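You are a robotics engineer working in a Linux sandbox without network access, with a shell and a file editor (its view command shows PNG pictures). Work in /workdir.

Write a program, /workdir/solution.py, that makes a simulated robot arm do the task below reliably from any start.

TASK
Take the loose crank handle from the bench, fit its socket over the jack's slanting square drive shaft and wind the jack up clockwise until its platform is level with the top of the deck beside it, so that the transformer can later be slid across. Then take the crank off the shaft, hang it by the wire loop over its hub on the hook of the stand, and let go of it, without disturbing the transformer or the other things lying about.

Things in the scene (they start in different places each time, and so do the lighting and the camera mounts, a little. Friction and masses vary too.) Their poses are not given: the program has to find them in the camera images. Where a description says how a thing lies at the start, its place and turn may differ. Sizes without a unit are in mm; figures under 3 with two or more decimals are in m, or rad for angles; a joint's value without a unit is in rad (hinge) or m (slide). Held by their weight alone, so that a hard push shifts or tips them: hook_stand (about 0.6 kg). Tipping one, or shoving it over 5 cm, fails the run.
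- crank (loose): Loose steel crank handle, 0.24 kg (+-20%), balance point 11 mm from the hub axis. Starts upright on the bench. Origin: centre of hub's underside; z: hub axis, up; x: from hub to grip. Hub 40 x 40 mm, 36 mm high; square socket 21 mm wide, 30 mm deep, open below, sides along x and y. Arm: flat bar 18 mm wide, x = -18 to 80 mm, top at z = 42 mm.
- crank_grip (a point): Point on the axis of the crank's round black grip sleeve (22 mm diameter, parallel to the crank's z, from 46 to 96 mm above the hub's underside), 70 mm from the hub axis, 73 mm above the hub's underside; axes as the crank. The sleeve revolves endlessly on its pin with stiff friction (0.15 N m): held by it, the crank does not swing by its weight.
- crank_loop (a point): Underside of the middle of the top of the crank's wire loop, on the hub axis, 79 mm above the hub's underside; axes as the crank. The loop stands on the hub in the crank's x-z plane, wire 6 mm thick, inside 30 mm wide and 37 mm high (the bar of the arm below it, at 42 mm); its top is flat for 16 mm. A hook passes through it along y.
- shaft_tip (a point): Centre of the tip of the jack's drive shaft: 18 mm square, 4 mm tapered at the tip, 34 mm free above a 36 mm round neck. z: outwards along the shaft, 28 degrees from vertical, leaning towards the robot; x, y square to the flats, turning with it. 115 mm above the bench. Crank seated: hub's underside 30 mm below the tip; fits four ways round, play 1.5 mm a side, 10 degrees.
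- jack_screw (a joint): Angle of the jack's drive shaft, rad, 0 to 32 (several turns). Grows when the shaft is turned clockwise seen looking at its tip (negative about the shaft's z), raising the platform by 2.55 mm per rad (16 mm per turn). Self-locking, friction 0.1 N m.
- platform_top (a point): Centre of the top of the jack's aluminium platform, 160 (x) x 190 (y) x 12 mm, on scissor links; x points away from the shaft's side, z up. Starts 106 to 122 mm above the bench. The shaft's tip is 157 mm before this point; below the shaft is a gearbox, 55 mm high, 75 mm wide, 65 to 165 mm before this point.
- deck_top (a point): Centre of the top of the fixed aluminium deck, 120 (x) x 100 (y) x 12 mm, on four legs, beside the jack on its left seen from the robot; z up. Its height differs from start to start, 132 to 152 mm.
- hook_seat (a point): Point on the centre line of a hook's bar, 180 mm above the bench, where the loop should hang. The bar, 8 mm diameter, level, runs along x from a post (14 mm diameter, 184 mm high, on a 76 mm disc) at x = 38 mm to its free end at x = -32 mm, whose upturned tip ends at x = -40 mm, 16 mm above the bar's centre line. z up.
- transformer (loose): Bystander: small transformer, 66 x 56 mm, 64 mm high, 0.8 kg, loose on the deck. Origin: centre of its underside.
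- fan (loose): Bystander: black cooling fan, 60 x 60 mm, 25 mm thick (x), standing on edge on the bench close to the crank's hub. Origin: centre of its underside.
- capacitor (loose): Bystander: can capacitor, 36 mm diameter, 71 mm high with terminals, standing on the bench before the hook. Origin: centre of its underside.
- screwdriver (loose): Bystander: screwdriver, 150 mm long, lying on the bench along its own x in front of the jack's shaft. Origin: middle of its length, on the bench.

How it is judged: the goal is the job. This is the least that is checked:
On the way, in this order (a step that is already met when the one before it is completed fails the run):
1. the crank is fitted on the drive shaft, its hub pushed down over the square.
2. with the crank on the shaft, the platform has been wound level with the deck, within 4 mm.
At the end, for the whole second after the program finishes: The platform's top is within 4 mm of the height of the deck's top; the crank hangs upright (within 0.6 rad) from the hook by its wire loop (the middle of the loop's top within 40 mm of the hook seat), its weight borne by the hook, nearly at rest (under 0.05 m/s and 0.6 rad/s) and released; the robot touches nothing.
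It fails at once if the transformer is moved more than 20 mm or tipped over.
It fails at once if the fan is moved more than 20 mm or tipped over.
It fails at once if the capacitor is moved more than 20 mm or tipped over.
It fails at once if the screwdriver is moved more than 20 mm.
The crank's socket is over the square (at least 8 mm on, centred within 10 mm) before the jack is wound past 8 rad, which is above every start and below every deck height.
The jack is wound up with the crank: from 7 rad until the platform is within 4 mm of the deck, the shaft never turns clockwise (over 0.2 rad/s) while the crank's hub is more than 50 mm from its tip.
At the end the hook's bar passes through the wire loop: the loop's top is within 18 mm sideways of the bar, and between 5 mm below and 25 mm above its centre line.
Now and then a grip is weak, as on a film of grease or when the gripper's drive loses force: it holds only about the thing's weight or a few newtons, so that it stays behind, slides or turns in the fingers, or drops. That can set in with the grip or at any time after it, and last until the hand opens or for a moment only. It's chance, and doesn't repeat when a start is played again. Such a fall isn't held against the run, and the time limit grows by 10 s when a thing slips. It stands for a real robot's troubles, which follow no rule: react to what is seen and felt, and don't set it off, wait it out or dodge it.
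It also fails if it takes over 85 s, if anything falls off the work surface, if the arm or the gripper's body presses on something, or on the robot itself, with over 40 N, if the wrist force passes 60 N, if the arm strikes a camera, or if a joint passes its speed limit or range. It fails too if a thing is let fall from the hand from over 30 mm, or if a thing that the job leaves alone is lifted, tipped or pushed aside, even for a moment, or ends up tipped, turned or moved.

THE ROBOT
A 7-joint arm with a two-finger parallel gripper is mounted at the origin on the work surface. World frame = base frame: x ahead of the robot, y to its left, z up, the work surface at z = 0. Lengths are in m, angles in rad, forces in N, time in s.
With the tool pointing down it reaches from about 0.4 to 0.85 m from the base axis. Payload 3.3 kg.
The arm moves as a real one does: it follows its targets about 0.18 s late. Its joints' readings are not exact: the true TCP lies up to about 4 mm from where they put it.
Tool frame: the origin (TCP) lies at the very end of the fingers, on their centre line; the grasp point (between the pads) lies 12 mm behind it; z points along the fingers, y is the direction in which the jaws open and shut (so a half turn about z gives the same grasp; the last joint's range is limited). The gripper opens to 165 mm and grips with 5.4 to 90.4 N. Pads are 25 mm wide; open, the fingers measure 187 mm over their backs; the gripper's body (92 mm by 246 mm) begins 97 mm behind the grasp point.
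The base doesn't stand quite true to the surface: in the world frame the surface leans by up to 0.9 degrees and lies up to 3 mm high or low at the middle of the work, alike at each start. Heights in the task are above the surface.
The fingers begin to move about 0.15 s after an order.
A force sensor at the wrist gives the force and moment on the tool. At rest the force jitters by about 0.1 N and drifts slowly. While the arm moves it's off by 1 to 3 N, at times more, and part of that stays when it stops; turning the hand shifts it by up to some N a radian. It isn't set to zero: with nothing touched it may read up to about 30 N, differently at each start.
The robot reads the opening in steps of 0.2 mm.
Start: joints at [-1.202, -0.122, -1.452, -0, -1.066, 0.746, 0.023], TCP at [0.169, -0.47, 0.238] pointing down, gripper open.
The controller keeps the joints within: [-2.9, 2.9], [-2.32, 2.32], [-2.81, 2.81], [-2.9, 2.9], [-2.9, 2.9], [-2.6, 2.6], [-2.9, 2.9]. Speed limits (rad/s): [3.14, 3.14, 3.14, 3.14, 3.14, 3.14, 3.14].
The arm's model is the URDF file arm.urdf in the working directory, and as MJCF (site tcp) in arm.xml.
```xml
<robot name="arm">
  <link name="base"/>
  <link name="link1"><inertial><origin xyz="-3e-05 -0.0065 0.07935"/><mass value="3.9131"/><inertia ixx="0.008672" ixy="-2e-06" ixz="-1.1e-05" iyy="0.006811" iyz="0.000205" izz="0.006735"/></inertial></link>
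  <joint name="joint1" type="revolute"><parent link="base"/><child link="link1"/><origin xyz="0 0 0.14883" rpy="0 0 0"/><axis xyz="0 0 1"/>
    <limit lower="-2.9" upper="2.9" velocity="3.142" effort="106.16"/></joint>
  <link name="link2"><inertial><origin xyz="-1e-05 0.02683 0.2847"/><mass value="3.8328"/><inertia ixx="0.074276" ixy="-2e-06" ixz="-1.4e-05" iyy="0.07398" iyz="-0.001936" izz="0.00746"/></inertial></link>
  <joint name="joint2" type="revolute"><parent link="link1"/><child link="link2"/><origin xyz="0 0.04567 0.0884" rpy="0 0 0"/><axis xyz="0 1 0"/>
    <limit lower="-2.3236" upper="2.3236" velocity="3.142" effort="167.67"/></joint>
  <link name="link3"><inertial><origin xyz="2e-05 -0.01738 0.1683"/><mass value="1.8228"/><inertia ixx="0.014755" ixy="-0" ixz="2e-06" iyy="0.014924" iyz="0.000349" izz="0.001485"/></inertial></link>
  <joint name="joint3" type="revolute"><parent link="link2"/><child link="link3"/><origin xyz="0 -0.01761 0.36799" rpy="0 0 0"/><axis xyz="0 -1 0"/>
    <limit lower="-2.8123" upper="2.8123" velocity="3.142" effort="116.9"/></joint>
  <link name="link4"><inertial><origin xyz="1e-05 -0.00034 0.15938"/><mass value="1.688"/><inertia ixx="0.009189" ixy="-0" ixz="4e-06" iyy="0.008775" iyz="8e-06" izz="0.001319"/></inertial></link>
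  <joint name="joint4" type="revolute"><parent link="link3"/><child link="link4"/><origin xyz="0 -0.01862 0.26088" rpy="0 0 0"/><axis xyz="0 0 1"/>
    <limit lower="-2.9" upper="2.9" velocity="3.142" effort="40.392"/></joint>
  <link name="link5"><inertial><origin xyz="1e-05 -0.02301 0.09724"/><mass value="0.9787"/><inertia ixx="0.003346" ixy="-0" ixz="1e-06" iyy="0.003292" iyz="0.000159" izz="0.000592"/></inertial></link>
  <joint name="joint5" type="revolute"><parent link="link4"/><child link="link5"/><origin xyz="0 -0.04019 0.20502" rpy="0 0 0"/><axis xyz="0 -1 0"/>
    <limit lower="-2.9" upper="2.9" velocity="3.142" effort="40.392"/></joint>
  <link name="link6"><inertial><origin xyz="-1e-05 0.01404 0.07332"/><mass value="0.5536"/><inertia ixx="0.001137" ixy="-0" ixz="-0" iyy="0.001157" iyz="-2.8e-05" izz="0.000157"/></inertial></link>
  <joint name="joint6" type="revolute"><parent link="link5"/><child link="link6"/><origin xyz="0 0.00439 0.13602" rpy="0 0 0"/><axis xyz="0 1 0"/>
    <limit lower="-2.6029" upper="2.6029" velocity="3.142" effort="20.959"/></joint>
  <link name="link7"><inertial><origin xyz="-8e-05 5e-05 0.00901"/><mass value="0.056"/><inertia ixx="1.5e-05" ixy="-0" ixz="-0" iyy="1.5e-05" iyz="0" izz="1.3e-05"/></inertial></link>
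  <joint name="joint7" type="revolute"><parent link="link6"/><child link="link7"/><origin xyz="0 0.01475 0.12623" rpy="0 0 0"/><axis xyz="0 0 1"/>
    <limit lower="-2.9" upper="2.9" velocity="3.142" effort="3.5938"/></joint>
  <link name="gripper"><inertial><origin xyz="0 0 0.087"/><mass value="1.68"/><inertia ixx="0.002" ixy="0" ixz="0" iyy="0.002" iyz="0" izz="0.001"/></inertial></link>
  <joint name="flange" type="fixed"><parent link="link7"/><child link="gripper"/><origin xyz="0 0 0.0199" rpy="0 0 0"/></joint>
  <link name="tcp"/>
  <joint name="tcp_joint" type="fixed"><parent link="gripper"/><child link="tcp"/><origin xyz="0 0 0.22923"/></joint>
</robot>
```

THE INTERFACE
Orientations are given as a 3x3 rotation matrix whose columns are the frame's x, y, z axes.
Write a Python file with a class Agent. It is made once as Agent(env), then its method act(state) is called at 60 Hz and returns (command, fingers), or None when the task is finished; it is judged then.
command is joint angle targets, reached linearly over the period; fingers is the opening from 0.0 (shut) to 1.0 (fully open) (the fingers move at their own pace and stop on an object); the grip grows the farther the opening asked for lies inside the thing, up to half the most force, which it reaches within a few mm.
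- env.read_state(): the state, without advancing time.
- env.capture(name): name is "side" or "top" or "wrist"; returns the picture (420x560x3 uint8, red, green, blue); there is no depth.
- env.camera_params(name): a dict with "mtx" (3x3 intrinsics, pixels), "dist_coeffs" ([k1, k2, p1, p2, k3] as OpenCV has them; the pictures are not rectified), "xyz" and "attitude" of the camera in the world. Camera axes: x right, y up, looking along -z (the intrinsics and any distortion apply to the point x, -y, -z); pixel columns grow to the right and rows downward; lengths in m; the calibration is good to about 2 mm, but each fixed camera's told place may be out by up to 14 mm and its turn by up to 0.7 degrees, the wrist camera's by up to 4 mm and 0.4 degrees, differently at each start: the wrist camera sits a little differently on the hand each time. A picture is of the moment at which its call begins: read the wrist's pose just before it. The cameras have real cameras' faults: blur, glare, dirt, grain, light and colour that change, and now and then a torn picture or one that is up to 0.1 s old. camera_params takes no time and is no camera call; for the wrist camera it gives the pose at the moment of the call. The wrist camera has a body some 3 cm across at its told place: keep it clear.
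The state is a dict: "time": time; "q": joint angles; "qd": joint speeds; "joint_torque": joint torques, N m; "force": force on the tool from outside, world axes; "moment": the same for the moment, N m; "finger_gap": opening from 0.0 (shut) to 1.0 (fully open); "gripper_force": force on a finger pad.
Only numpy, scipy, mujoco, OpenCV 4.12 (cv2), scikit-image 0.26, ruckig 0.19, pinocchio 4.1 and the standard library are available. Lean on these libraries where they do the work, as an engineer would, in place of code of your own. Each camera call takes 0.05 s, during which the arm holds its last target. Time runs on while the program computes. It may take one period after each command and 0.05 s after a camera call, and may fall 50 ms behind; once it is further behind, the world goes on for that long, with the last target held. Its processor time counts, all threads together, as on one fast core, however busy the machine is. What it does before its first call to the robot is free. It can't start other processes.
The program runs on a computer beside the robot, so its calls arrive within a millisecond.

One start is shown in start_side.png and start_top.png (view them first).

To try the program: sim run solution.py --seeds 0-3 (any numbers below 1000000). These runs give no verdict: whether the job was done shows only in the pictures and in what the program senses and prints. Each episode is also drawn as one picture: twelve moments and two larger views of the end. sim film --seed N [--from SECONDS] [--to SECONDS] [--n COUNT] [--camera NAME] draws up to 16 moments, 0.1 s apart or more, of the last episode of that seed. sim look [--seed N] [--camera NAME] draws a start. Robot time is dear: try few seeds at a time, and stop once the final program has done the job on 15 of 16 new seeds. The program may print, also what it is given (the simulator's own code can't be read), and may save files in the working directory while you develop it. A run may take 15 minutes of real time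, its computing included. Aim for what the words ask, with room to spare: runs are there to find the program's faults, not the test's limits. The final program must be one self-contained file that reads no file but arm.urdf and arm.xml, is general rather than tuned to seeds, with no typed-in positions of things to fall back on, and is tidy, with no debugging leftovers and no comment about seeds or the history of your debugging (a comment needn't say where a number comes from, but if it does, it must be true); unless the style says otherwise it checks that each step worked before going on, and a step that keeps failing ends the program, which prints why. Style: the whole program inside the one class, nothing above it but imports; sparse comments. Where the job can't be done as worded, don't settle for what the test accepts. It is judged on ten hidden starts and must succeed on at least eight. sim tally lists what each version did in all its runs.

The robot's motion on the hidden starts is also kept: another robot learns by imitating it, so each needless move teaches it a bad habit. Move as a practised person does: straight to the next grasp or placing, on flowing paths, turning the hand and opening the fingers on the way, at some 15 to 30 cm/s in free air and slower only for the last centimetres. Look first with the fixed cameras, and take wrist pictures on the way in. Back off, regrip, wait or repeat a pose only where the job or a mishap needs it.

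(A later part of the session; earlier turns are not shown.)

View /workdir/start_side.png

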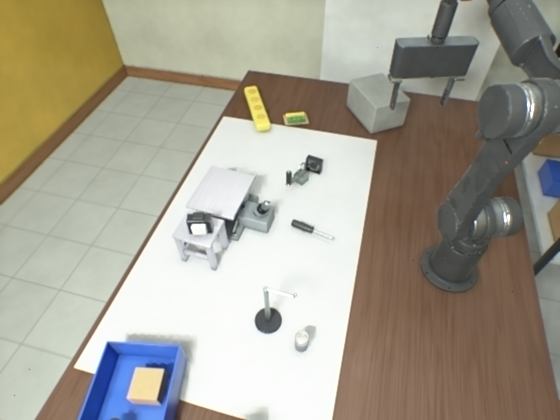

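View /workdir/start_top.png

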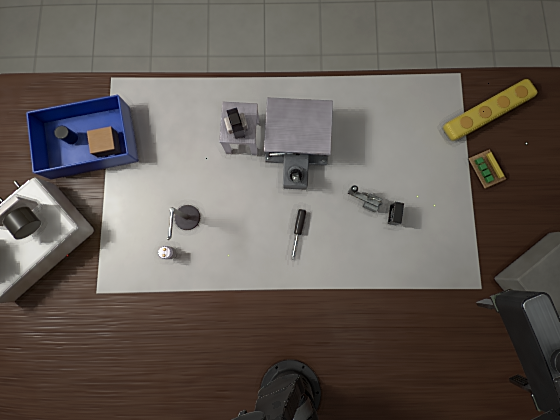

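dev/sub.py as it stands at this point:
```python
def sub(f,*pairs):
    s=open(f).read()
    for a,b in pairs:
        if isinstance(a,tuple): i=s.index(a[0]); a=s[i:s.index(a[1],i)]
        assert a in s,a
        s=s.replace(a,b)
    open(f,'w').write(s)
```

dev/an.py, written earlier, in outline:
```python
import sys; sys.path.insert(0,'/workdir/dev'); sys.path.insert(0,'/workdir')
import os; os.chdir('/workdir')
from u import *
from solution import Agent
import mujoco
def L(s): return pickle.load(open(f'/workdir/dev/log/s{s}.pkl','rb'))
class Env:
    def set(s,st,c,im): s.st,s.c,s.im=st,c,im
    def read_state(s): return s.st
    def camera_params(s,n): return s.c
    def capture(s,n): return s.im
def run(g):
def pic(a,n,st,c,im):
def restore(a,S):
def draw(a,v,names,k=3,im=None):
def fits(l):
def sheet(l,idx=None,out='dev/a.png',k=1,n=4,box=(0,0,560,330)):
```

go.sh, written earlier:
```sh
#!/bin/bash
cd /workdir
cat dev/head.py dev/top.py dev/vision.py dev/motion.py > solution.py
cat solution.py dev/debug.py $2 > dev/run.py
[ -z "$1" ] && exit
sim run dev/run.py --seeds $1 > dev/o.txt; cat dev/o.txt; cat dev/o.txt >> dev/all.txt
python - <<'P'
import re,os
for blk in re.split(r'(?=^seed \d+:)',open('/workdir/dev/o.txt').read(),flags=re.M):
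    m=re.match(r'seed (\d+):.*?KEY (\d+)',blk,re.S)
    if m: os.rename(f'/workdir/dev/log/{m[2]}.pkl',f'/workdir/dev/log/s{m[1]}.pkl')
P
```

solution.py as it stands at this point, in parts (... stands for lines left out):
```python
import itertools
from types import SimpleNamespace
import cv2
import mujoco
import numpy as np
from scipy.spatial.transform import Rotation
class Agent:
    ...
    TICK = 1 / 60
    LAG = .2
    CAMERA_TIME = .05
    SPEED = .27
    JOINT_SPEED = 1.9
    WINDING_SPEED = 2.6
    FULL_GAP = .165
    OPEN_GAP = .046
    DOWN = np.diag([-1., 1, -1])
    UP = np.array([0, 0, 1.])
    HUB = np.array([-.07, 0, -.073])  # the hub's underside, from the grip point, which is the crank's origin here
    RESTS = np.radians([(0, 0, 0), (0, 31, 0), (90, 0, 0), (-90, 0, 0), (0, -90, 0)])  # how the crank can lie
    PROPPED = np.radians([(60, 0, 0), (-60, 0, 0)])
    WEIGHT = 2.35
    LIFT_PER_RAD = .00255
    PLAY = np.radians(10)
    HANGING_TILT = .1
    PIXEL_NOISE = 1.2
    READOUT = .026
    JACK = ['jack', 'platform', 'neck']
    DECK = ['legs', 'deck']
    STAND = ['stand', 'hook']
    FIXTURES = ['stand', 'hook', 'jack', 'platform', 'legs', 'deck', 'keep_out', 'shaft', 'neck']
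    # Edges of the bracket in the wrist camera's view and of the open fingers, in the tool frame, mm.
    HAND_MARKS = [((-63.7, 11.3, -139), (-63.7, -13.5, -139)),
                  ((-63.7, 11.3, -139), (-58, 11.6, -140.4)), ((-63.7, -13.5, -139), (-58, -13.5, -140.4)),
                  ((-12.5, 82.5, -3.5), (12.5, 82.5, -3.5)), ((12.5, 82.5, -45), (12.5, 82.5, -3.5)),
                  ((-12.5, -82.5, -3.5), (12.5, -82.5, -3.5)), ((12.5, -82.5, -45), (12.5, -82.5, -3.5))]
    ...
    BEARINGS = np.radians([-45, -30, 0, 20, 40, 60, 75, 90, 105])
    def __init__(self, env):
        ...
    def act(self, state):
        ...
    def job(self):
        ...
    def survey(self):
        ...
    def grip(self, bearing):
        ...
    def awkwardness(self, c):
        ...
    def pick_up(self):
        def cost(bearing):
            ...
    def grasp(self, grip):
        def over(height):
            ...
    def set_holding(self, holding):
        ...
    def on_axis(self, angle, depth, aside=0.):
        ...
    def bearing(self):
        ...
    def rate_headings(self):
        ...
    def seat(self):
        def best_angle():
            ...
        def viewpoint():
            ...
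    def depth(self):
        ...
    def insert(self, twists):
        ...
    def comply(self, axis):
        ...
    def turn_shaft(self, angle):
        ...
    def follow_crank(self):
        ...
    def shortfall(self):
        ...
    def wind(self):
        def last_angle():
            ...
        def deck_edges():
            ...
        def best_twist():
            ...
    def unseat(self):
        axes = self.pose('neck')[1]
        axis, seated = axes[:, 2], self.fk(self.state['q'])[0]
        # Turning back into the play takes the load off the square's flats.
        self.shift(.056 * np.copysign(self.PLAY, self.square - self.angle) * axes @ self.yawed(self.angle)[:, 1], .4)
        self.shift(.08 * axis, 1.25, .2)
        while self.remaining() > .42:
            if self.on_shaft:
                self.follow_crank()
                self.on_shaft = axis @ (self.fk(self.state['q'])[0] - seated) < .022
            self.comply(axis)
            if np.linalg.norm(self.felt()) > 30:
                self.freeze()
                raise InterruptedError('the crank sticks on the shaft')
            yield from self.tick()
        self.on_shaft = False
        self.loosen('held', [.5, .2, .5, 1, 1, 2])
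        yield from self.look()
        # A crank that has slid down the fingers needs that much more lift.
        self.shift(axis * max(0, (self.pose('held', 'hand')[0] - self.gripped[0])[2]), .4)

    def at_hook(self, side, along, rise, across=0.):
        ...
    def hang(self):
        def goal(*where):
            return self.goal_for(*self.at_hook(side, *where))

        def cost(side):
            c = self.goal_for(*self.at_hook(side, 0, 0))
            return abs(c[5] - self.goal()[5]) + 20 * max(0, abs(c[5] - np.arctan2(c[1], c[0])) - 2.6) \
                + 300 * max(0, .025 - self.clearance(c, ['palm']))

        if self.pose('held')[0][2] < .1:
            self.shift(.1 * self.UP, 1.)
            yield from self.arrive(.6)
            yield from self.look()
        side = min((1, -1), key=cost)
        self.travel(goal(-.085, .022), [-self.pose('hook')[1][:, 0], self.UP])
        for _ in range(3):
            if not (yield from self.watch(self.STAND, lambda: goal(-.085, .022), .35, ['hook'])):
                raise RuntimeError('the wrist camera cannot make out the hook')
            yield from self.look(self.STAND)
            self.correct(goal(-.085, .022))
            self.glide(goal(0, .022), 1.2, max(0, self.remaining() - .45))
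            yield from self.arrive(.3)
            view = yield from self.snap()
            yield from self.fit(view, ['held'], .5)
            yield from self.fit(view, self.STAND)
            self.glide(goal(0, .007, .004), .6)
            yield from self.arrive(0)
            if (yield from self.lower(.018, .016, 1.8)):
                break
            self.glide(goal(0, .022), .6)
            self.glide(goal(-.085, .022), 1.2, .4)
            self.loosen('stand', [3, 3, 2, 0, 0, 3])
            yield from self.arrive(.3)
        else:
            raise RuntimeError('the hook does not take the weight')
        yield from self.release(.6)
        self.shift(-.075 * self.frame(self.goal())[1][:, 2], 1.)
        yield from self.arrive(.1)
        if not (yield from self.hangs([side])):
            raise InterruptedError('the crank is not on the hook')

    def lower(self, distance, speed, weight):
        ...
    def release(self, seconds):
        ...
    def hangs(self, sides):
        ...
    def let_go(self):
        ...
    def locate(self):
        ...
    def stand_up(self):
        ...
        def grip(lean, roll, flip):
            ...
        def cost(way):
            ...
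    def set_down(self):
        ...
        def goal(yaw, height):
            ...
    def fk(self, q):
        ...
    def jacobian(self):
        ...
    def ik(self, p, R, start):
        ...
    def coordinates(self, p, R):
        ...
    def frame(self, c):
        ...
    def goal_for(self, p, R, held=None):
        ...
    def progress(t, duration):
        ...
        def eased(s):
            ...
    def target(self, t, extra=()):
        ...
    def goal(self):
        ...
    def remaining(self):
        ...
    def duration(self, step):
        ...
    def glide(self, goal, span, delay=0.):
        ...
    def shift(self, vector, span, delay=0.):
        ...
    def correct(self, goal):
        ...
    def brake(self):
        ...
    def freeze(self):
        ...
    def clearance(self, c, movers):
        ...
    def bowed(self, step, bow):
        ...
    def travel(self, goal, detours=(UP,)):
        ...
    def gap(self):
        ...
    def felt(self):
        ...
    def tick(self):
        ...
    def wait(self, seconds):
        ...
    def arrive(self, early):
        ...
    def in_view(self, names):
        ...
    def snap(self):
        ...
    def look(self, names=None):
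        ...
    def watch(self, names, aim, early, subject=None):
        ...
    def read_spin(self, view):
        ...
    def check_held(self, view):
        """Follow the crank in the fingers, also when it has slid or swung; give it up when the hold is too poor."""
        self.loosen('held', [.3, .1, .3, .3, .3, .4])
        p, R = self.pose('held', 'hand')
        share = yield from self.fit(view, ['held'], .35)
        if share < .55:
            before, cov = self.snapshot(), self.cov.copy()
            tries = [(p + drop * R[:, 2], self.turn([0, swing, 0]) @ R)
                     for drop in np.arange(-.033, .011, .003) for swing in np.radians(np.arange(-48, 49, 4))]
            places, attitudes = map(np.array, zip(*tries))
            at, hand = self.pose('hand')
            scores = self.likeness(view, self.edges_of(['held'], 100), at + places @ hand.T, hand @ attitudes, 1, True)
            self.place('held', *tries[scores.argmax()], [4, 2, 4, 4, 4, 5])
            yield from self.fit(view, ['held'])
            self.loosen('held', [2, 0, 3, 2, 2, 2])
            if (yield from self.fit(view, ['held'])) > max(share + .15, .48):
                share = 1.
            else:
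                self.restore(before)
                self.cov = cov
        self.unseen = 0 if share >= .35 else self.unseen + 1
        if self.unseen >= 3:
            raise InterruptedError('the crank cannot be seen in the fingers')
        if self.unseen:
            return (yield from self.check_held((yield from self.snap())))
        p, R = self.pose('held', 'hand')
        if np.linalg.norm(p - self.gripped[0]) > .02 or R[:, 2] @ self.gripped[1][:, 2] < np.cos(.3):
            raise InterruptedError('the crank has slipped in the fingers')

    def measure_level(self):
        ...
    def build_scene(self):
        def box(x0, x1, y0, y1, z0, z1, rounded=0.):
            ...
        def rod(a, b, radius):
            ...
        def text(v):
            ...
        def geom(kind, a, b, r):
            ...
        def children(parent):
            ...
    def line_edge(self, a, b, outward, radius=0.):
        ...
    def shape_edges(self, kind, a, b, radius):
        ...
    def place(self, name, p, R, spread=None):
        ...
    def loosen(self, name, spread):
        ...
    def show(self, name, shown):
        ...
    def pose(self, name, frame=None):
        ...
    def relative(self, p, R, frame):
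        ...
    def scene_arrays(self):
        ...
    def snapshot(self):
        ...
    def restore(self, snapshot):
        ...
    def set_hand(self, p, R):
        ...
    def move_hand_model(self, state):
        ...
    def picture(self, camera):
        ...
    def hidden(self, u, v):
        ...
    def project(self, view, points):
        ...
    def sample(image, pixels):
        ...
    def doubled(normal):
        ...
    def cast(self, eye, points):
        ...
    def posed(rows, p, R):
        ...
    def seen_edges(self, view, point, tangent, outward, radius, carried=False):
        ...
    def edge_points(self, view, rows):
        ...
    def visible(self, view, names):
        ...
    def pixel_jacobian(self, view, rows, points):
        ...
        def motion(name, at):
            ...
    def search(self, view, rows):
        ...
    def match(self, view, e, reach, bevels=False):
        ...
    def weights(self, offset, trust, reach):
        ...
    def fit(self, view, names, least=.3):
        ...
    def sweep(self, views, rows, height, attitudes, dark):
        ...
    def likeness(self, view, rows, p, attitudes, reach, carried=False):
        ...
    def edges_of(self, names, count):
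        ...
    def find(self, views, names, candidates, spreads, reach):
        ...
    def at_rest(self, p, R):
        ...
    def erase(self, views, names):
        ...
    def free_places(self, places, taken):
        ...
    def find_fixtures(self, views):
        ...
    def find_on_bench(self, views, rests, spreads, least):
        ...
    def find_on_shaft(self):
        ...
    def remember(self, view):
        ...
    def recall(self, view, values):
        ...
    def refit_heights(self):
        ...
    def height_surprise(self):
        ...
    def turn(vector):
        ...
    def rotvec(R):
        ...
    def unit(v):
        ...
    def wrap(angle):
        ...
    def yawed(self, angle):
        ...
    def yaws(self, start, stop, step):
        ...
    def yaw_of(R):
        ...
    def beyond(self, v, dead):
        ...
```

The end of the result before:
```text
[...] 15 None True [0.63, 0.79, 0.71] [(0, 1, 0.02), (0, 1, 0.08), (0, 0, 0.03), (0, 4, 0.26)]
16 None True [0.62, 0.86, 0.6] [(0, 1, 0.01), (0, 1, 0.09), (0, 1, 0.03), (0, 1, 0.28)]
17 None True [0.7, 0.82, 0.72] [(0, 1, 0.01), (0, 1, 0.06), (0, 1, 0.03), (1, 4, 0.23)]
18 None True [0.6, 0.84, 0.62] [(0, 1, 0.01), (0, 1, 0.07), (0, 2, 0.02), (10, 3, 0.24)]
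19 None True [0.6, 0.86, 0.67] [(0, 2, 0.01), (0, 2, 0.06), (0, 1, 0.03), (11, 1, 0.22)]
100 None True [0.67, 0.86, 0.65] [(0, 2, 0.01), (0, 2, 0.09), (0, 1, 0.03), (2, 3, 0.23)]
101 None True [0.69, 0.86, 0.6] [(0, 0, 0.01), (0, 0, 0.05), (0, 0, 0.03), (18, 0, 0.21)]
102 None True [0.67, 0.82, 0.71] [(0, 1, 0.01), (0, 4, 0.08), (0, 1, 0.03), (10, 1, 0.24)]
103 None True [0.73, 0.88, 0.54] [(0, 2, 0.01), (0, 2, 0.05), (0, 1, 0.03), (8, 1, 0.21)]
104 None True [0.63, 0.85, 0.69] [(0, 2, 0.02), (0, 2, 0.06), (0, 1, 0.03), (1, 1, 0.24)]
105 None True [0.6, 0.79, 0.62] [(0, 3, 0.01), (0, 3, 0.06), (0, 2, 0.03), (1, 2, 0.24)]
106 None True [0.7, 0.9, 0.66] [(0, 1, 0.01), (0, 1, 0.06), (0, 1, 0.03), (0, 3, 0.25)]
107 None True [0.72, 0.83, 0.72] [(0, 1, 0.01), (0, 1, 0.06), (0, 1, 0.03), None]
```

```bash
cd /workdir/dev && python - <<'E'
from sub import sub
sub('job.py',
(("        # Turning back into the play","        self.shift(.08 * axis"),'''        # Turning back into the play unloads the square; tipping the hub up keeps the one-sided pull from wedging it.
        along, socket, (p, R) = axes @ self.yawed(self.angle)[:, 1], self.centre - .058 * axis, self.frame(self.goal())
        turn = self.turn(.8 * np.copysign(self.PLAY, self.square - self.angle) * axis) @ self.turn(.035 * along)
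        back = self.turn(.035 * along)
        self.glide(self.coordinates(socket + turn @ (p - socket) + .002 * axis, back @ R), .4)
'''))
sub('job.py',('''        turn = self.turn(.8 * np.copysign(self.PLAY, self.square - self.angle) * axis) @ self.turn(.035 * along)
        back = self.turn(.035 * along)
        self.glide(self.coordinates(socket + turn @ (p - socket) + .002 * axis, back @ R), .4)
''','''        back, tip = .056 * np.copysign(self.PLAY, self.square - self.angle) * along, self.turn(.035 * along)
        self.glide(self.coordinates(socket + tip @ (p - socket) + back + .002 * axis, tip @ R), .4)
'''))
E
./go.sh; awk 'length>120{print FILENAME":"FNR": "length": "$0}' ../solution.py; ./go.sh 100,102,103,106 | cut -c1-420; cat > un.py <<'E'
from an import *
for s in map(int,sys.argv[1:]):
    l=L(s); o={}
    for k in l['ticks']:
        if k['phase'].split('/')[0] in('seat','wind','unseat','hang'): o[k['phase']]=max(o.get(k['phase'],0),round(float(np.linalg.norm(k['felt'])),1))
    print(s,o)
E
OPENBLAS_NUM_THREADS=1 python un.py 100 102 103 106
```

```text
../solution.py:1171: 121:                         score = cv2.scaleAdd(layer[margin + i:, margin + j:][:shape[0], :shape[1]], float(weight), score)
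../solution.py:1248: 122:         places = self.free_places(self.sweep(views, self.cores['stand'], 0, square, True), {'platform': .14, 'deck': .09})
seed 100: ran (27.28 s, 0.12 s of it while the program computed)
  peaks (forces smoothed over 0.04 s; joint_speed as a share of its limit): {'wrist_N': 11.08, 'joint_speed': 0.63}
  printed:
    KEY 81169 0.0:survey 0.5:survey/find_on_bench 0.6:pick_up/grasp 5.8:seat 9.3:seat/insert 11.1:seat 11.2:wind 18.0:unseat 19.1:hang 23.5:hang/lower 23.9:hang 25.7:hang/hangs 25.9:
    deck [134.8 167.5 147.8] shortfall 0.1 bench [-1.7  2.6  0.7]
    heights [(148.4, -6.2, 0.024), (148.3, -6.3, 0.019), (148.1, -6.3, 0.02), (147.9, -6.3, 0.02), (147.8, -6.7, 0.02), (147.8, -6.6, 0.02), (147.8, -6.7, 0.019)]
seed 102: ran (25.75 s, 0.07 s of it while the program computed)
  peaks (forces smoothed over 0.04 s; joint_speed as a share of its limit): {'wrist_N': 19.5, 'joint_speed': 0.65}
  printed:
    KEY 33118 0.0:survey 0.5:survey/find_on_bench 0.6:pick_up/grasp 6.1:seat 10.3:seat/insert 12.1:seat 12.2:wind 17.1:unseat 18.3:hang 22.3:hang/lower 22.4:hang 24.2:hang/hangs 24.4:
    deck [123.7 166.1 149.9] shortfall 0.3 bench [-1.   3.3 -1.1]
    heights [(149.5, 9.2, 0.028), (149.7, 8.7, 0.034), (150.2, 8.4, 0.034), (150.2, 8.3, 0.032), (149.9, 8.0, 0.027), (149.6, 7.7, 0.028), (149.9, 7.8, 0.029)]
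seed 103: ran (24.13 s, 0.12 s of it while the program computed)
  peaks (forces smoothed over 0.04 s; joint_speed as a share of its limit): {'wrist_N': 11.12, 'joint_speed': 0.46}
  printed:
    KEY 87604 0.0:survey 0.5:survey/find_on_bench 0.6:pick_up/grasp 5.3:seat 9.0:seat/insert 10.8:seat 10.9:wind 15.7:unseat 16.9:hang 20.6:hang/lower 20.8:hang 22.6:hang/hangs 22.8:
    deck [129.6 162.9 138.1] shortfall 0.2 bench [-2.   9.2  2.3]
    heights [(138.6, -2.4, 0.026), (138.2, -2.7, 0.028), (138.6, -2.5, 0.025), (138.8, -2.7, 0.025), (138.7, -2.7, 0.026), (138.1, -3.1, 0.025), (138.1, -3.1, 0.027)]
seed 106: ran (23.46 s, 0.12 s of it while the program computed)
  peaks (forces smoothed over 0.04 s; joint_speed as a share of its limit): {'wrist_N': 12.47, 'joint_speed': 0.57}
  printed:
    KEY 62428 0.0:survey 0.5:survey/find_on_bench 0.6:pick_up/grasp 5.8:seat 9.4:seat/insert 11.1:seat 11.2:wind 14.6:unseat 15.8:hang 19.8:hang/lower 20.2:hang 21.9:hang/hangs 22.2:
    deck [134.1 162.7 141.2] shortfall 0.1 bench [-2.7  3.1  1.9]
    heights [(140.7, 10.5, 0.027), (139.7, 9.7, 0.021), (140.6, 9.8, 0.013), (140.8, 9.7, 0.021), (141.5, 9.7, 0.023), (141.2, 9.6, 0.023)]
seed 100 drawn, picture: /workdir/pics/film_69_100.png
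seed 102 drawn, picture: /workdir/pics/film_69_102.png
seed 103 drawn, picture: /workdir/pics/film_69_103.png
seed 106 drawn, picture: /workdir/pics/film_69_106.png
4 run
100 {'seat': 8.0, 'seat/insert': 2.1, 'wind': 12.3, 'unseat': 7.9, 'hang': 4.5, 'hang/lower': 1.8, 'hang/hangs': 3.7}
102 {'seat': 8.1, 'seat/insert': 2.3, 'wind': 10.3, 'unseat': 18.1, 'hang': 3.8, 'hang/lower': 1.5, 'hang/hangs': 3.8}
103 {'seat': 5.4, 'seat/insert': 2.0, 'wind': 11.7, 'unseat': 6.9, 'hang': 4.1, 'hang/lower': 1.8, 'hang/hangs': 3.4}
106 {'seat': 5.8, 'seat/insert': 1.5, 'wind': 12.6, 'unseat': 6.5, 'hang': 4.7, 'hang/lower': 1.7, 'hang/hangs': 3.7}
```

```bash
cd /workdir/dev && OPENBLAS_NUM_THREADS=1 python - <<'E'
from an import *
a=Agent(Env())
for s in (102,):
    l=L(s); restore(a,l['final']); tip,ax=a.pose('neck'); t0=[t for t,n in l['notes'] if n=='unseat'][0]; print(s)
    for k in [k for k in l['ticks'] if t0-.2<k['time']<t0+1.3][::3]:
        p,R=a.fk(k['q']); pc,Rc=a.fk(k['cmd']); r=ax.T@(p-tip); u=a.unit(r*[1,1,0]); B=np.array([u,np.cross([0,0,1],u),[0,0,1]])
        print('%.2f'%(k['time']-t0),'r %.1f ang %.1f z %.1f'%(np.hypot(*r[:2])*1e3,np.degrees(np.arctan2(r[1],r[0])),r[2]*1e3),'cmd',(B@ax.T@(pc-tip)*1e3).round(1),'tilt',np.degrees(B@ax.T@R[:,2])[:2].round(1),np.degrees(B@ax.T@Rc[:,2])[:2].round(1),'F(rad,tan,ax)',(B@ax.T@k['felt']).round(1),'M',(B@ax.T@k['moment']).round(2))
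    fits(l); ticks(l,21.8,23.2,5)
E
```

View /workdir/pics/film_69_102.png

```text
102
-0.18 r 69.0 ang -70.6 z 26.4 cmd [ 67.3 -20.3  26.8] tilt [-0.   1.3] [-0.1  0.8] F(rad,tan,ax) [-0.8  5.  -3.7] M [ 0.26  0.27 -0.11]
-0.13 r 69.0 ang -74.1 z 26.4 cmd [ 67.8 -18.5  26.8] tilt [-0.1  1.3] [-0.2  0.8] F(rad,tan,ax) [-0.7  4.8 -4.4] M [ 0.24  0.22 -0.11]
-0.08 r 69.0 ang -77.1 z 26.5 cmd [ 68.3 -16.7  26.7] tilt [-0.1  1.4] [-0.2  0.7] F(rad,tan,ax) [-0.6  4.7 -4.3] M [ 0.23  0.18 -0.11]
-0.03 r 69.1 ang -79.7 z 26.5 cmd [ 68.7 -14.9  26.7] tilt [-0.2  1.4] [-0.3  0.7] F(rad,tan,ax) [-1.   4.6 -4.5] M [ 0.2   0.11 -0.12]
0.07 r 69.1 ang -83.6 z 26.5 cmd [ 69.4 -10.4  26.7] tilt [-0.2  1.4] [-0.3  0.7] F(rad,tan,ax) [-0.7  4.9 -3.8] M [ 0.18  0.04 -0.11]
0.12 r 69.1 ang -84.8 z 26.5 cmd [69.7 -8.3 26.6] tilt [-0.2  1.4] [-0.4  0.7] F(rad,tan,ax) [-0.6  5.  -3.5] M [ 0.16  0.04 -0.12]
0.17 r 69.1 ang -85.6 z 26.5 cmd [69.8 -5.8 26.6] tilt [-0.2  1.5] [-0.7  0.7] F(rad,tan,ax) [-0.9  4.9 -3.6] M [ 0.14  0.   -0.1 ]
0.22 r 69.1 ang -85.8 z 26.5 cmd [69.9 -3.2 26.5] tilt [-0.3  1.5] [-1.2  0.6] F(rad,tan,ax) [-0.9  4.9 -3.4] M [ 0.12 -0.03 -0.13]
0.27 r 69.1 ang -85.8 z 26.4 cmd [70.  -0.7 26.4] tilt [-0.4  1.5] [-1.7  0.6] F(rad,tan,ax) [-0.3  5.4 -2.1] M [ 0.22 -0.24 -0.12]
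0.32 r 69.3 ang -85.8 z 26.0 cmd [70.1  1.4 26.5] tilt [-0.6  1.4] [-2.1  0.5] F(rad,tan,ax) [ 0.5  4.8 -0.8] M [ 0.08 -0.39 -0.12]
0.37 r 69.4 ang -85.6 z 25.8 cmd [70.1  2.4 26.9] tilt [-0.9  1.2] [-2.3  0.5] F(rad,tan,ax) [ 0.6  4.  -0.7] M [-0.07 -0.45 -0.07]
0.42 r 69.5 ang -85.4 z 25.7 cmd [70.2  2.6 27.9] tilt [-1.3  1. ] [-2.3  0.5] F(rad,tan,ax) [ 0.3  3.4 -1.2] M [-0.18 -0.34 -0.05]
0.47 r 69.5 ang -85.3 z 25.6 cmd [70.2  2.4 29.6] tilt [-1.6  0.8] [-2.3  0.5] F(rad,tan,ax) [-0.3  2.9 -2. ] M [-0.27 -0.24 -0.01]
0.52 r 69.4 ang -85.1 z 25.8 cmd [70.2  2.2 32. ] tilt [-1.9  0.7] [-2.3  0.6] F(rad,tan,ax) [-0.5  2.7 -3.7] M [-0.32 -0.21  0.  ]
0.57 r 69.1 ang -85.0 z 26.4 cmd [70.2  2.1 35.2] tilt [-2.1  0.6] [-2.3  0.6] F(rad,tan,ax) [-1.1  3.2 -5.3] M [-0.26 -0.13  0.01]
0.62 r 68.5 ang -85.0 z 27.4 cmd [70.1  2.3 39.2] tilt [-2.3  0.5] [-2.3  0.6] F(rad,tan,ax) [-2.8  3.5 -7.8] M [-0.1   0.28  0.02]
0.67 r 67.8 ang -85.2 z 28.6 cmd [70.   2.6 43.9] tilt [-2.5  0.4] [-2.3  0.6] F(rad,tan,ax) [ -3.9   4.1 -10.4] M [ 0.14  0.41 -0.05]
0.72 r 66.9 ang -85.8 z 30.3 cmd [69.8  3.5 49.2] tilt [-2.6  0.2] [-2.3  0.5] F(rad,tan,ax) [ -6.1   4.3 -13.4] M [ 0.22  0.79 -0.04]
0.77 r 65.7 ang -86.6 z 32.7 cmd [69.5  4.6 55. ] tilt [-2.8  0.1] [-2.3  0.5] F(rad,tan,ax) [ -7.3   3.8 -14. ] M [0.01 0.75 0.02]
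0.82 r 66.0 ang -86.7 z 37.0 cmd [69.3  4.8 61.1] tilt [-2.7 -0. ] [-2.3  0.5] F(rad,tan,ax) [-3.5  2.5 -6.4] M [-0.64  0.35  0.07]
0.87 r 66.1 ang -86.2 z 42.5 cmd [69.3  4.3 67.3] tilt [-2.7  0. ] [-2.3  0.5] F(rad,tan,ax) [-2.6  1.7 -2.4] M [-0.85  0.45  0.15]
0.92 r 66.3 ang -86.1 z 48.2 cmd [69.3  4.1 73.4] tilt [-2.7  0. ] [-2.3  0.5] F(rad,tan,ax) [-2.6  0.4 -2.8] M [-1.02  0.59  0.18]
0.97 r 66.5 ang -85.8 z 54.3 cmd [69.2  3.8 79.4] tilt [-2.7  0. ] [-2.3  0.5] F(rad,tan,ax) [-2.8 -0.3 -1.9] M [-1.14  0.66  0.21]
1.02 r 68.0 ang -85.0 z 60.8 cmd [69.2  2.8 85.1] tilt [-2.5  0.2] [-2.3  0.6] F(rad,tan,ax) [-2.1 -1.3 -0. ] M [-1.09 -0.06  0.16]
1.07 r 70.7 ang -84.1 z 67.7 cmd [69.2  1.6 90.2] tilt [-2.2  0.4] [-2.3  0.6] F(rad,tan,ax) [-0.9 -0.4  0. ] M [-1.07 -0.18  0.16]
1.17 r 73.0 ang -83.3 z 80.5 cmd [69.3  0.7 98.5] tilt [-2.   0.6] [-2.3  0.6] F(rad,tan,ax) [-0.6  0.4  0.5] M [-1.06 -0.13  0.15]
1.22 r 72.5 ang -83.1 z 85.9 cmd [ 69.3   0.4 101.4] tilt [-2.   0.6] [-2.3  0.6] F(rad,tan,ax) [-1.   0.5  1.2] M [-1.06 -0.1   0.16]
1.27 r 72.0 ang -83.0 z 90.6 cmd [ 69.5  -0.2 103.8] tilt [-2.1  0.6] [-2.3  0.6] F(rad,tan,ax) [ 0.1 -0.2  1.4] M [-1.09 -0.11  0.16]
0.08 survey #0 hand 0.81 [ 184.5 -546.2  448.9] yaw -160.2 
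4.58 pick_up/grasp #3 crank 0.78 [533.4 389.   74.9] yaw 56.1 
5.02 pick_up/grasp #4 crank 0.74 [533.4 390.2  74.5] yaw 56.4 
6.63 seat #5 held 0.64 [  0.   -0.6 -19.3] tilt [-0.4 -0.7] b 74.0
7.88 seat #6 held 0.67 [  0.1  -0.7 -19.9] tilt [-0.4 -0.8] b 74.1
7.92 seat #6 jack 0.59 [555.3 -36.7 112.6] yaw -3.9 spin -0.0 votes 0.00
8.23 seat #7 held 0.62 [  0.   -0.6 -20.3] tilt [-0.5 -0.9] b 74.1
8.27 seat #7 jack 0.45 [554.7 -36.4 111.6] yaw 2.8 spin 6.0 votes 0.27
8.67 seat #8 held 0.64 [ -0.   -0.3 -20.8] tilt [-0.6 -0.9] b 74.1
8.70 seat #8 jack 0.61 [554.9 -37.9 111.5] yaw 2.8 spin 6.0 votes 0.43
9.25 seat #9 held 0.75 [ -0.1  -0.3 -20.9] tilt [-0.6 -0.9] b 73.9
9.28 seat #9 jack 0.59 [555.4 -38.4 111.9] yaw 5.1 spin 8.0 votes 0.81
10.13 seat #10 held 0.70 [ -0.2  -0.4 -20.8] tilt [-0.6 -0.8] b 73.7
10.17 seat #10 jack 0.66 [555.5 -37.8 112.3] yaw 4.9 spin 8.0 votes 1.29
12.17 seat #11 held 0.65 [ -0.2  -0.5 -21. ] tilt [-0.4 -0.5] b 73.9
12.62 wind #12 jack 0.61 [555.2 -37.6 112.1] yaw 4.9 spin 8.0 votes 0.00
12.97 wind #13 jack 0.52 [555.5 -37.8 112.3] yaw -28.7 spin -21.9 votes 0.00
13.32 wind #14 jack 0.75 [555.2 -37.7 112.8] yaw -69.6 spin -62.6 votes 0.00
13.67 wind #15 jack 0.72 [554.3 -38.4 112.5] yaw -107.6 spin -105.2 votes 0.00
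14.02 wind #16 jack 0.73 [554.  -38.2 112.9] yaw -148.8 spin -147.9 votes 0.00
15.28 wind #17 jack 0.51 [554.7 -38.3 113.2] yaw 32.4 spin 33.2 votes 0.00
15.63 wind #18 jack 0.67 [554.4 -38.  113.7] yaw -12.8 spin -7.6 votes 0.00
18.27 unseat #20 held 0.59 [ -0.2  -0.7 -20.8] tilt [-0.7 -1.1] b -12.7
19.58 hang #21 held 0.55 [ -0.3  -0.7 -20.7] tilt [-0.8 -1.1] b -12.8
19.62 hang #21 stand 0.81 [ 395.7 -229.3  178.2] yaw 4.0 
19.95 hang #22 held 0.47 [ -0.2  -0.7 -20.8] tilt [-0.9 -1.2] b -12.7
19.98 hang #22 held 0.63 [ -0.7  -0.6 -27.1] tilt [-6.  -0.1] b -12.8
20.02 hang #22 held 0.66 [ -1.1  -0.6 -27.8] tilt [-6.4 -0.1] b -12.7
20.05 hang #22 stand 0.69 [ 394.9 -229.2  178.2] yaw 4.1 
20.32 hang #23 held 0.62 [ -1.1  -0.5 -28.3] tilt [-6.4 -0.1] b -12.6
20.35 hang #23 stand 0.49 [ 393.7 -230.   177.8] yaw 4.2 
20.63 hang #24 held 0.68 [ -1.3  -0.5 -27.8] tilt [-6.6  0. ] b -12.5
20.67 hang #24 stand 0.65 [ 393.3 -230.   177.7] yaw 4.0 
21.68 hang #25 held 0.59 [ -1.5  -0.5 -27.6] tilt [-6.7  0.1] b -12.5
21.72 hang #25 stand 0.64 [ 393.3 -230.3  177.5] yaw 4.1 
24.28 hang/hangs #26 crank 0.68 [ 398.2 -297.9  168.9] yaw -85.5 
24.45 hang/hangs #27 crank 0.64 [ 398.5 -298.3  169. ] yaw -85.7 
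21.80 hang [ 392.7 -294.1  163. ] F [1.1 1.  0. ] M [-0.64 -0.14  0.01] gap 21.1 grip 45
21.88 hang [ 395.1 -294.6  162.9] F [0.2 0.2 0.2] M [-0.73 -0.06  0.02] gap 21.1 grip 45
21.97 hang [ 396.7 -294.4  162.4] F [0.6 0.5 0.4] M [-0.68 -0.06  0.03] gap 21.1 grip 45
22.05 hang [ 397.8 -294.7  161.9] F [0.2 0.6 0.2] M [-0.67 -0.03  0.03] gap 21.1 grip 45
22.13 hang [ 398.7 -294.8  159.5] F [0.3 0.1 1.1] M [-0.71 -0.09  0.02] gap 21.1 grip 45
22.22 hang [ 398.2 -293.4  155.5] F [ 0.2  0.3 -0.1] M [-0.68 -0.02  0.03] gap 21.1 grip 45
22.30 hang [ 397.7 -292.3  152. ] F [ 0.2 -0.1 -0.1] M [-0.71 -0.03  0.03] gap 21.1 grip 45
22.38 ng/lower [ 397.5 -291.6  149.7] F [-0.   0.1 -0.4] M [-0.76 -0.03  0.02] gap 21.1 grip 45
22.47 hang [ 397.5 -291.3  148.7] F [-0.6 -0.1  2.7] M [-0.44  0.    0.07] gap 21.1 grip 45
22.55 hang [ 397.5 -291.1  148.1] F [-0.3 -0.   3.5] M [-0.38  0.02  0.06] gap 21.1 grip 45
22.63 hang [ 397.5 -291.1  148.2] F [-0.2  0.2  3.7] M [-0.37 -0.    0.06] gap 21.1 grip 45
22.72 hang [ 397.5 -291.1  148.3] F [-0.2  0.2  3.1] M [-0.47  0.02  0.07] gap 21.5 grip 9
22.80 hang [ 397.6 -291.1  148.4] F [-0.1  0.5  3.1] M [-0.37 -0.04  0.04] gap 22.5 grip 0
22.88 hang [ 397.7 -290.9  148.5] F [-0.1  0.5  3. ] M [-0.37 -0.04  0.03] gap 24.0 grip 0
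22.97 hang [ 397.8 -290.9  148.6] F [-0.1  0.5  3. ] M [-0.38 -0.02  0.03] gap 25.4 grip 0
23.05 hang [ 397.8 -290.9  148.7] F [-0.1  0.5  3.1] M [-0.37 -0.04  0.03] gap 26.7 grip 0
23.13 hang [ 397.8 -290.9  148.8] F [-0.1  0.6  3. ] M [-0.38 -0.03  0.05] gap 28.1 grip 0
```

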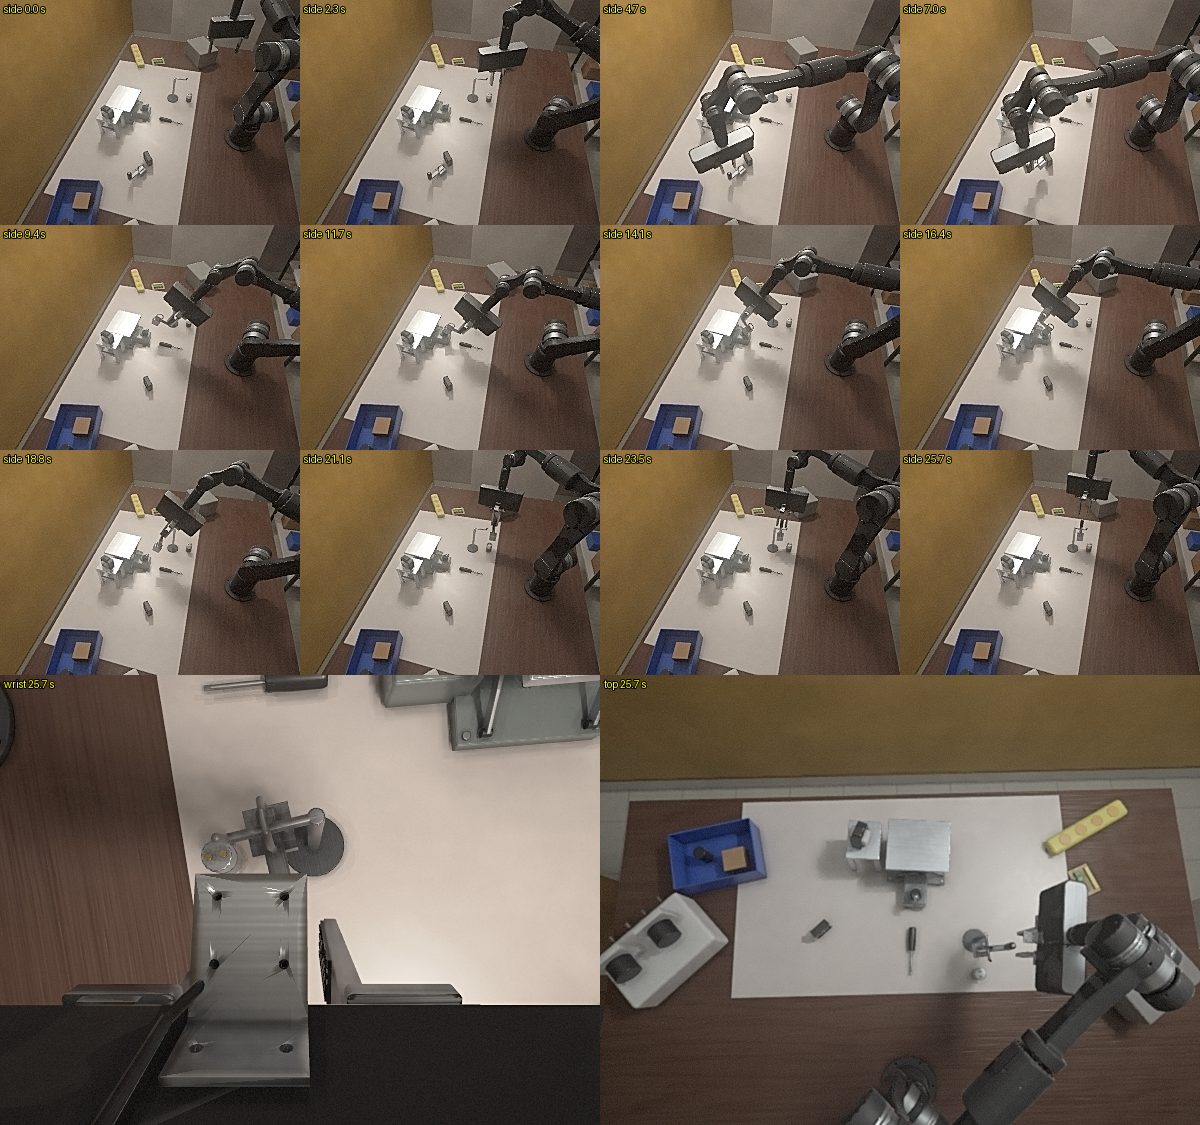

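```bash
cd /workdir/dev && cat > hk.py <<'E'
from an import *
import glob
a=Agent(Env())
for f in sys.argv[1:] or sorted(glob.glob('dev/log5/s*.pkl'))+[f'dev/log/s{s}.pkl' for s in (100,102,103,106,0,1,2,3,5,6,7,8,9,10,11,12)]:
    l=pickle.load(open(f,'rb')); K=l['ticks']; T=[t for t,n in l['notes'] if n=='hang/lower']
    if not T: continue
    t=T[-1]; z=lambda k:a.fk(k['q'])[0][2]*1e3
    P=[k for k in K if t-1.25<k['time']<t-.6]; zp=np.median([z(k) for k in P]); F=np.array([k['felt'] for k in P])
    A=[k for k in K if k['time']>t]; 
    c=[k for k in A if k['felt'][2]>1.2][0]
    h=[x for x in l['fits'] if x['names']==['held']][-1]; 
    S=h['after']; 
    if len(S[0])==a.scene.nv: restore(a,S); p,R=a.pose('held','hand'); x=((p*1e3).round(1),np.degrees(R[:2,2]).round(1),round(np.degrees(a.yaw_of(R))))
    else: x=''
    print(f[4:],'rise %.1f'%(zp-z(c)),'ptpF',np.ptp(F,axis=0).round(1),*x)
E
OPENBLAS_NUM_THREADS=1 python hk.py
```

```text
log5/s100.pkl rise 18.9 ptpF [3.4 2.  1.3] [ -0.6  -0.4 -21.7] [-1.1 -0.1] -19
log5/s101.pkl rise 19.9 ptpF [1.7 1.5 1.6] [ -0.5  -0.1 -20. ] [-0.1 -0.7] 80
log5/s102.pkl rise 15.9 ptpF [3.9 2.8 1.4] [  0.3  -0.5 -20.8] [-3.5  0.4] -26
log5/s103.pkl rise 13.7 ptpF [3.  2.9 2.2] [ -0.4   0.2 -19.8] [-2.5  1.1] -7
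log5/s104.pkl rise 19.7 ptpF [2.1 1.3 1.3] [ -1.1   1.2 -20.2] [-0.9  0.2] 49
log5/s105.pkl rise 14.4 ptpF [2.8 2.  2. ] [  0.2   0.1 -20.7] [-0.3  0.2] 80
log5/s107.pkl rise 14.5 ptpF [2.6 1.6 1.5] [  0.3  -0.6 -20.4] [-1.3 -0.3] -24
log5/s13.pkl rise 18.2 ptpF [1.2 1.9 1.6] [  1.    1.2 -22.5] [-0.8  0.1] 37
log5/s14.pkl rise 20.1 ptpF [3.1 2.6 1.1] [ -1.9   0.  -21.2] [-0.9 -0.7] 66
log5/s15.pkl rise 16.8 ptpF [2.1 1.5 1.7] [  0.1  -1.1 -25.5] [-0.9 -0.1] -42
log/s100.pkl rise 18.2 ptpF [2.3 2.3 2.1] [ -0.2  -0.4 -22.1] [-2.2  0.1] -35
log/s102.pkl rise 14.3 ptpF [3.3 2.6 1.7] [ -1.5  -0.5 -27.6] [-6.7  0.1] -13
log/s103.pkl rise 16.0 ptpF [3.3 3.1 2.3] [ -0.7   0.7 -20.8] [0.3 1.5] -1
log/s106.pkl rise 16.7 ptpF [2.5 2.6 1.5] [ -1.3   1.  -21.5] [-0.6 -0.1] 80
log/s0.pkl rise 16.7 ptpF [2.5 1.5 1.3] [ -0.1  -0.  -23.9] [-0.2 -0.1] 79
log/s1.pkl rise 19.5 ptpF [3.  1.4 1.4] [ -0.   -0.  -20.1] [-0.4 -0.4] 60
log/s2.pkl rise 19.3 ptpF [1.8 2.4 1. ] [ -0.4  -0.  -18.6] [-1.4 -0.3] -37
log/s3.pkl rise 19.1 ptpF [2.9 1.7 1.8] [ -0.1   0.1 -18.8] [0.6 0. ] 111
log/s5.pkl rise 16.5 ptpF [3.2 1.7 1.5] [ -1.3   0.  -21.8] [-5.9 -1.2] 78
log/s6.pkl rise 19.1 ptpF [2.1 1.5 1.2] [ -2.9   0.3 -24.5] [-6.  -0.9] 81
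log/s7.pkl rise 21.4 ptpF [3.3 1.9 1.8] [ -0.3   0.5 -20.8] [-1.6  0.6] -40
log/s8.pkl rise 19.4 ptpF [2.1 2.2 1.1]
log/s9.pkl rise 17.9 ptpF [2.2 2.4 0.7]
log/s10.pkl rise 22.2 ptpF [3.4 1.3 2.2]
log/s11.pkl rise 19.9 ptpF [2.  1.5 2.1]
log/s12.pkl rise 19.8 ptpF [2.  1.8 1.1]
```

```bash
cd /workdir/dev && python - <<'E'
from sub import sub
sub('job.py',
(("        along, socket, (p, R) = axes","        self.shift(.08 * axis"),'''        socket, (p, R) = self.centre - .058 * axis, self.frame(self.goal())
        turn = self.turn(1.4 * (self.square - self.angle) * axis + .035 * axes @ self.yawed(self.angle)[:, 1])
        self.glide(self.coordinates(socket + turn @ (p - socket) + .002 * axis, turn @ R), .45)
'''),
("self.shift(.08 * axis, 1.25, .2)","self.shift(.08 * axis, 1.25, .25)"),
("""        def goal(*where):
            return self.goal_for(*self.at_hook(side, *where))
""","""        def goal(along, rise=self.THREADING_RISE, across=0.):
            return self.goal_for(*self.at_hook(side, along, rise, across))
"""),
("goal(-.085, .022)","goal(-.085)"),("goal(0, .022)","goal(0)"),("goal(0, .007, .004)","goal(0, .01, .004)"),("self.lower(.018, .016, 1.8)","self.lower(.021, .016, 1.8)"))
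sub('top.py',("    HANGING_TILT = .1\n","    HANGING_TILT = .1\n    THREADING_RISE = .0255\n"))
sub('motion.py',("""            self.place('held', *tries[scores.argmax()], [4, 2, 4, 4, 4, 5])""","""            best = np.argmax(scores - 2 * np.linalg.norm(places - p, axis=1))
            self.place('held', *tries[best], [4, 2, 2.5, 4, 4, 5])"""),("[2, 0, 3, 2, 2, 2]","[2, 0, 1.5, 2, 2, 2]"))
sub('vision.py',("""                        score = cv2.scaleAdd(layer[margin + i:, margin + j:][:shape[0], :shape[1]], float(weight), score)""","""                        window = layer[margin + i:, margin + j:][:shape[0], :shape[1]]
                        score = cv2.scaleAdd(window, float(weight), score)"""),
("""        places = self.free_places(self.sweep(views, self.cores['stand'], 0, square, True), {'platform': .14, 'deck': .09})""","""        places = self.sweep(views, self.cores['stand'], 0, square, True)
        places = self.free_places(places, {'platform': .14, 'deck': .09})"""))
E
./go.sh; awk 'length>120{print FILENAME":"FNR": "length": "$0}' ../solution.py; ./go.sh 102,107 | cut -c1-420; export OPENBLAS_NUM_THREADS=1; python un.py 102 107; python hk.py dev/log/s102.pkl dev/log/s107.pkl
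```

```text
seed 102: ran (26.32 s, 0.06 s of it while the program computed)
  peaks (forces smoothed over 0.04 s; joint_speed as a share of its limit): {'wrist_N': 8.72, 'joint_speed': 0.65}
  printed:
    KEY 33118 0.0:survey 0.4:survey/find_on_bench 0.6:pick_up/grasp 6.1:seat 10.3:seat/insert 12.1:seat 12.2:wind 17.1:unseat 18.3:hang 22.4:hang/lower 23.0:hang 24.8:hang/hangs 25.0:
    deck [123.8 166.1 150. ] shortfall 0.3 bench [-1.   2.9 -1.5]
    heights [(149.5, 9.3, 0.028), (149.4, 8.6, 0.04), (150.5, 8.6, 0.038), (150.1, 8.2, 0.036), (150.0, 8.0, 0.033), (149.7, 7.9, 0.034), (150.0, 7.9, 0.035)]
seed 107: ran (22.97 s, 0.05 s of it while the program computed)
  peaks (forces smoothed over 0.04 s; joint_speed as a share of its limit): {'wrist_N': 10.61, 'joint_speed': 0.41}
  printed:
    KEY 14260 0.0:survey 0.5:survey/find_on_bench 0.6:pick_up/grasp 3.9:seat 7.2:seat/insert 9.0:seat 9.1:wind 14.0:unseat 15.2:hang 19.2:hang/lower 19.7:hang 21.4:hang/hangs 21.7:
    deck [115.4 161.6 140. ] shortfall 0.3 bench [-2.3 -0.2 -0.3]
    heights [(140.7, -0.3, 0.026), (140.4, -0.5, 0.027), (140.0, -1.0, 0.028), (140.1, -1.0, 0.026), (140.1, -1.1, 0.027), (140.2, -1.1, 0.028), (140.0, -1.3, 0.029)]
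seed 102 drawn, picture: /workdir/pics/film_71_102.png
seed 107 drawn, picture: /workdir/pics/film_71_107.png
2 run
102 {'seat': 8.1, 'seat/insert': 2.6, 'wind': 10.0, 'unseat': 6.1, 'hang': 4.6, 'hang/lower': 1.7, 'hang/hangs': 4.5}
107 {'seat': 5.7, 'seat/insert': 1.8, 'wind': 11.7, 'unseat': 6.1, 'hang': 4.2, 'hang/lower': 1.6, 'hang/hangs': 3.7}
log/s102.pkl rise 22.5 ptpF [3.4 2.6 1.6] [  0.3  -0.1 -22.6] [-0.4  0.1] -10
log/s107.pkl rise 19.2 ptpF [2.4 1.6 1.5] [  0.5  -0.3 -20.3] [-0.1 -0.5] -23
```

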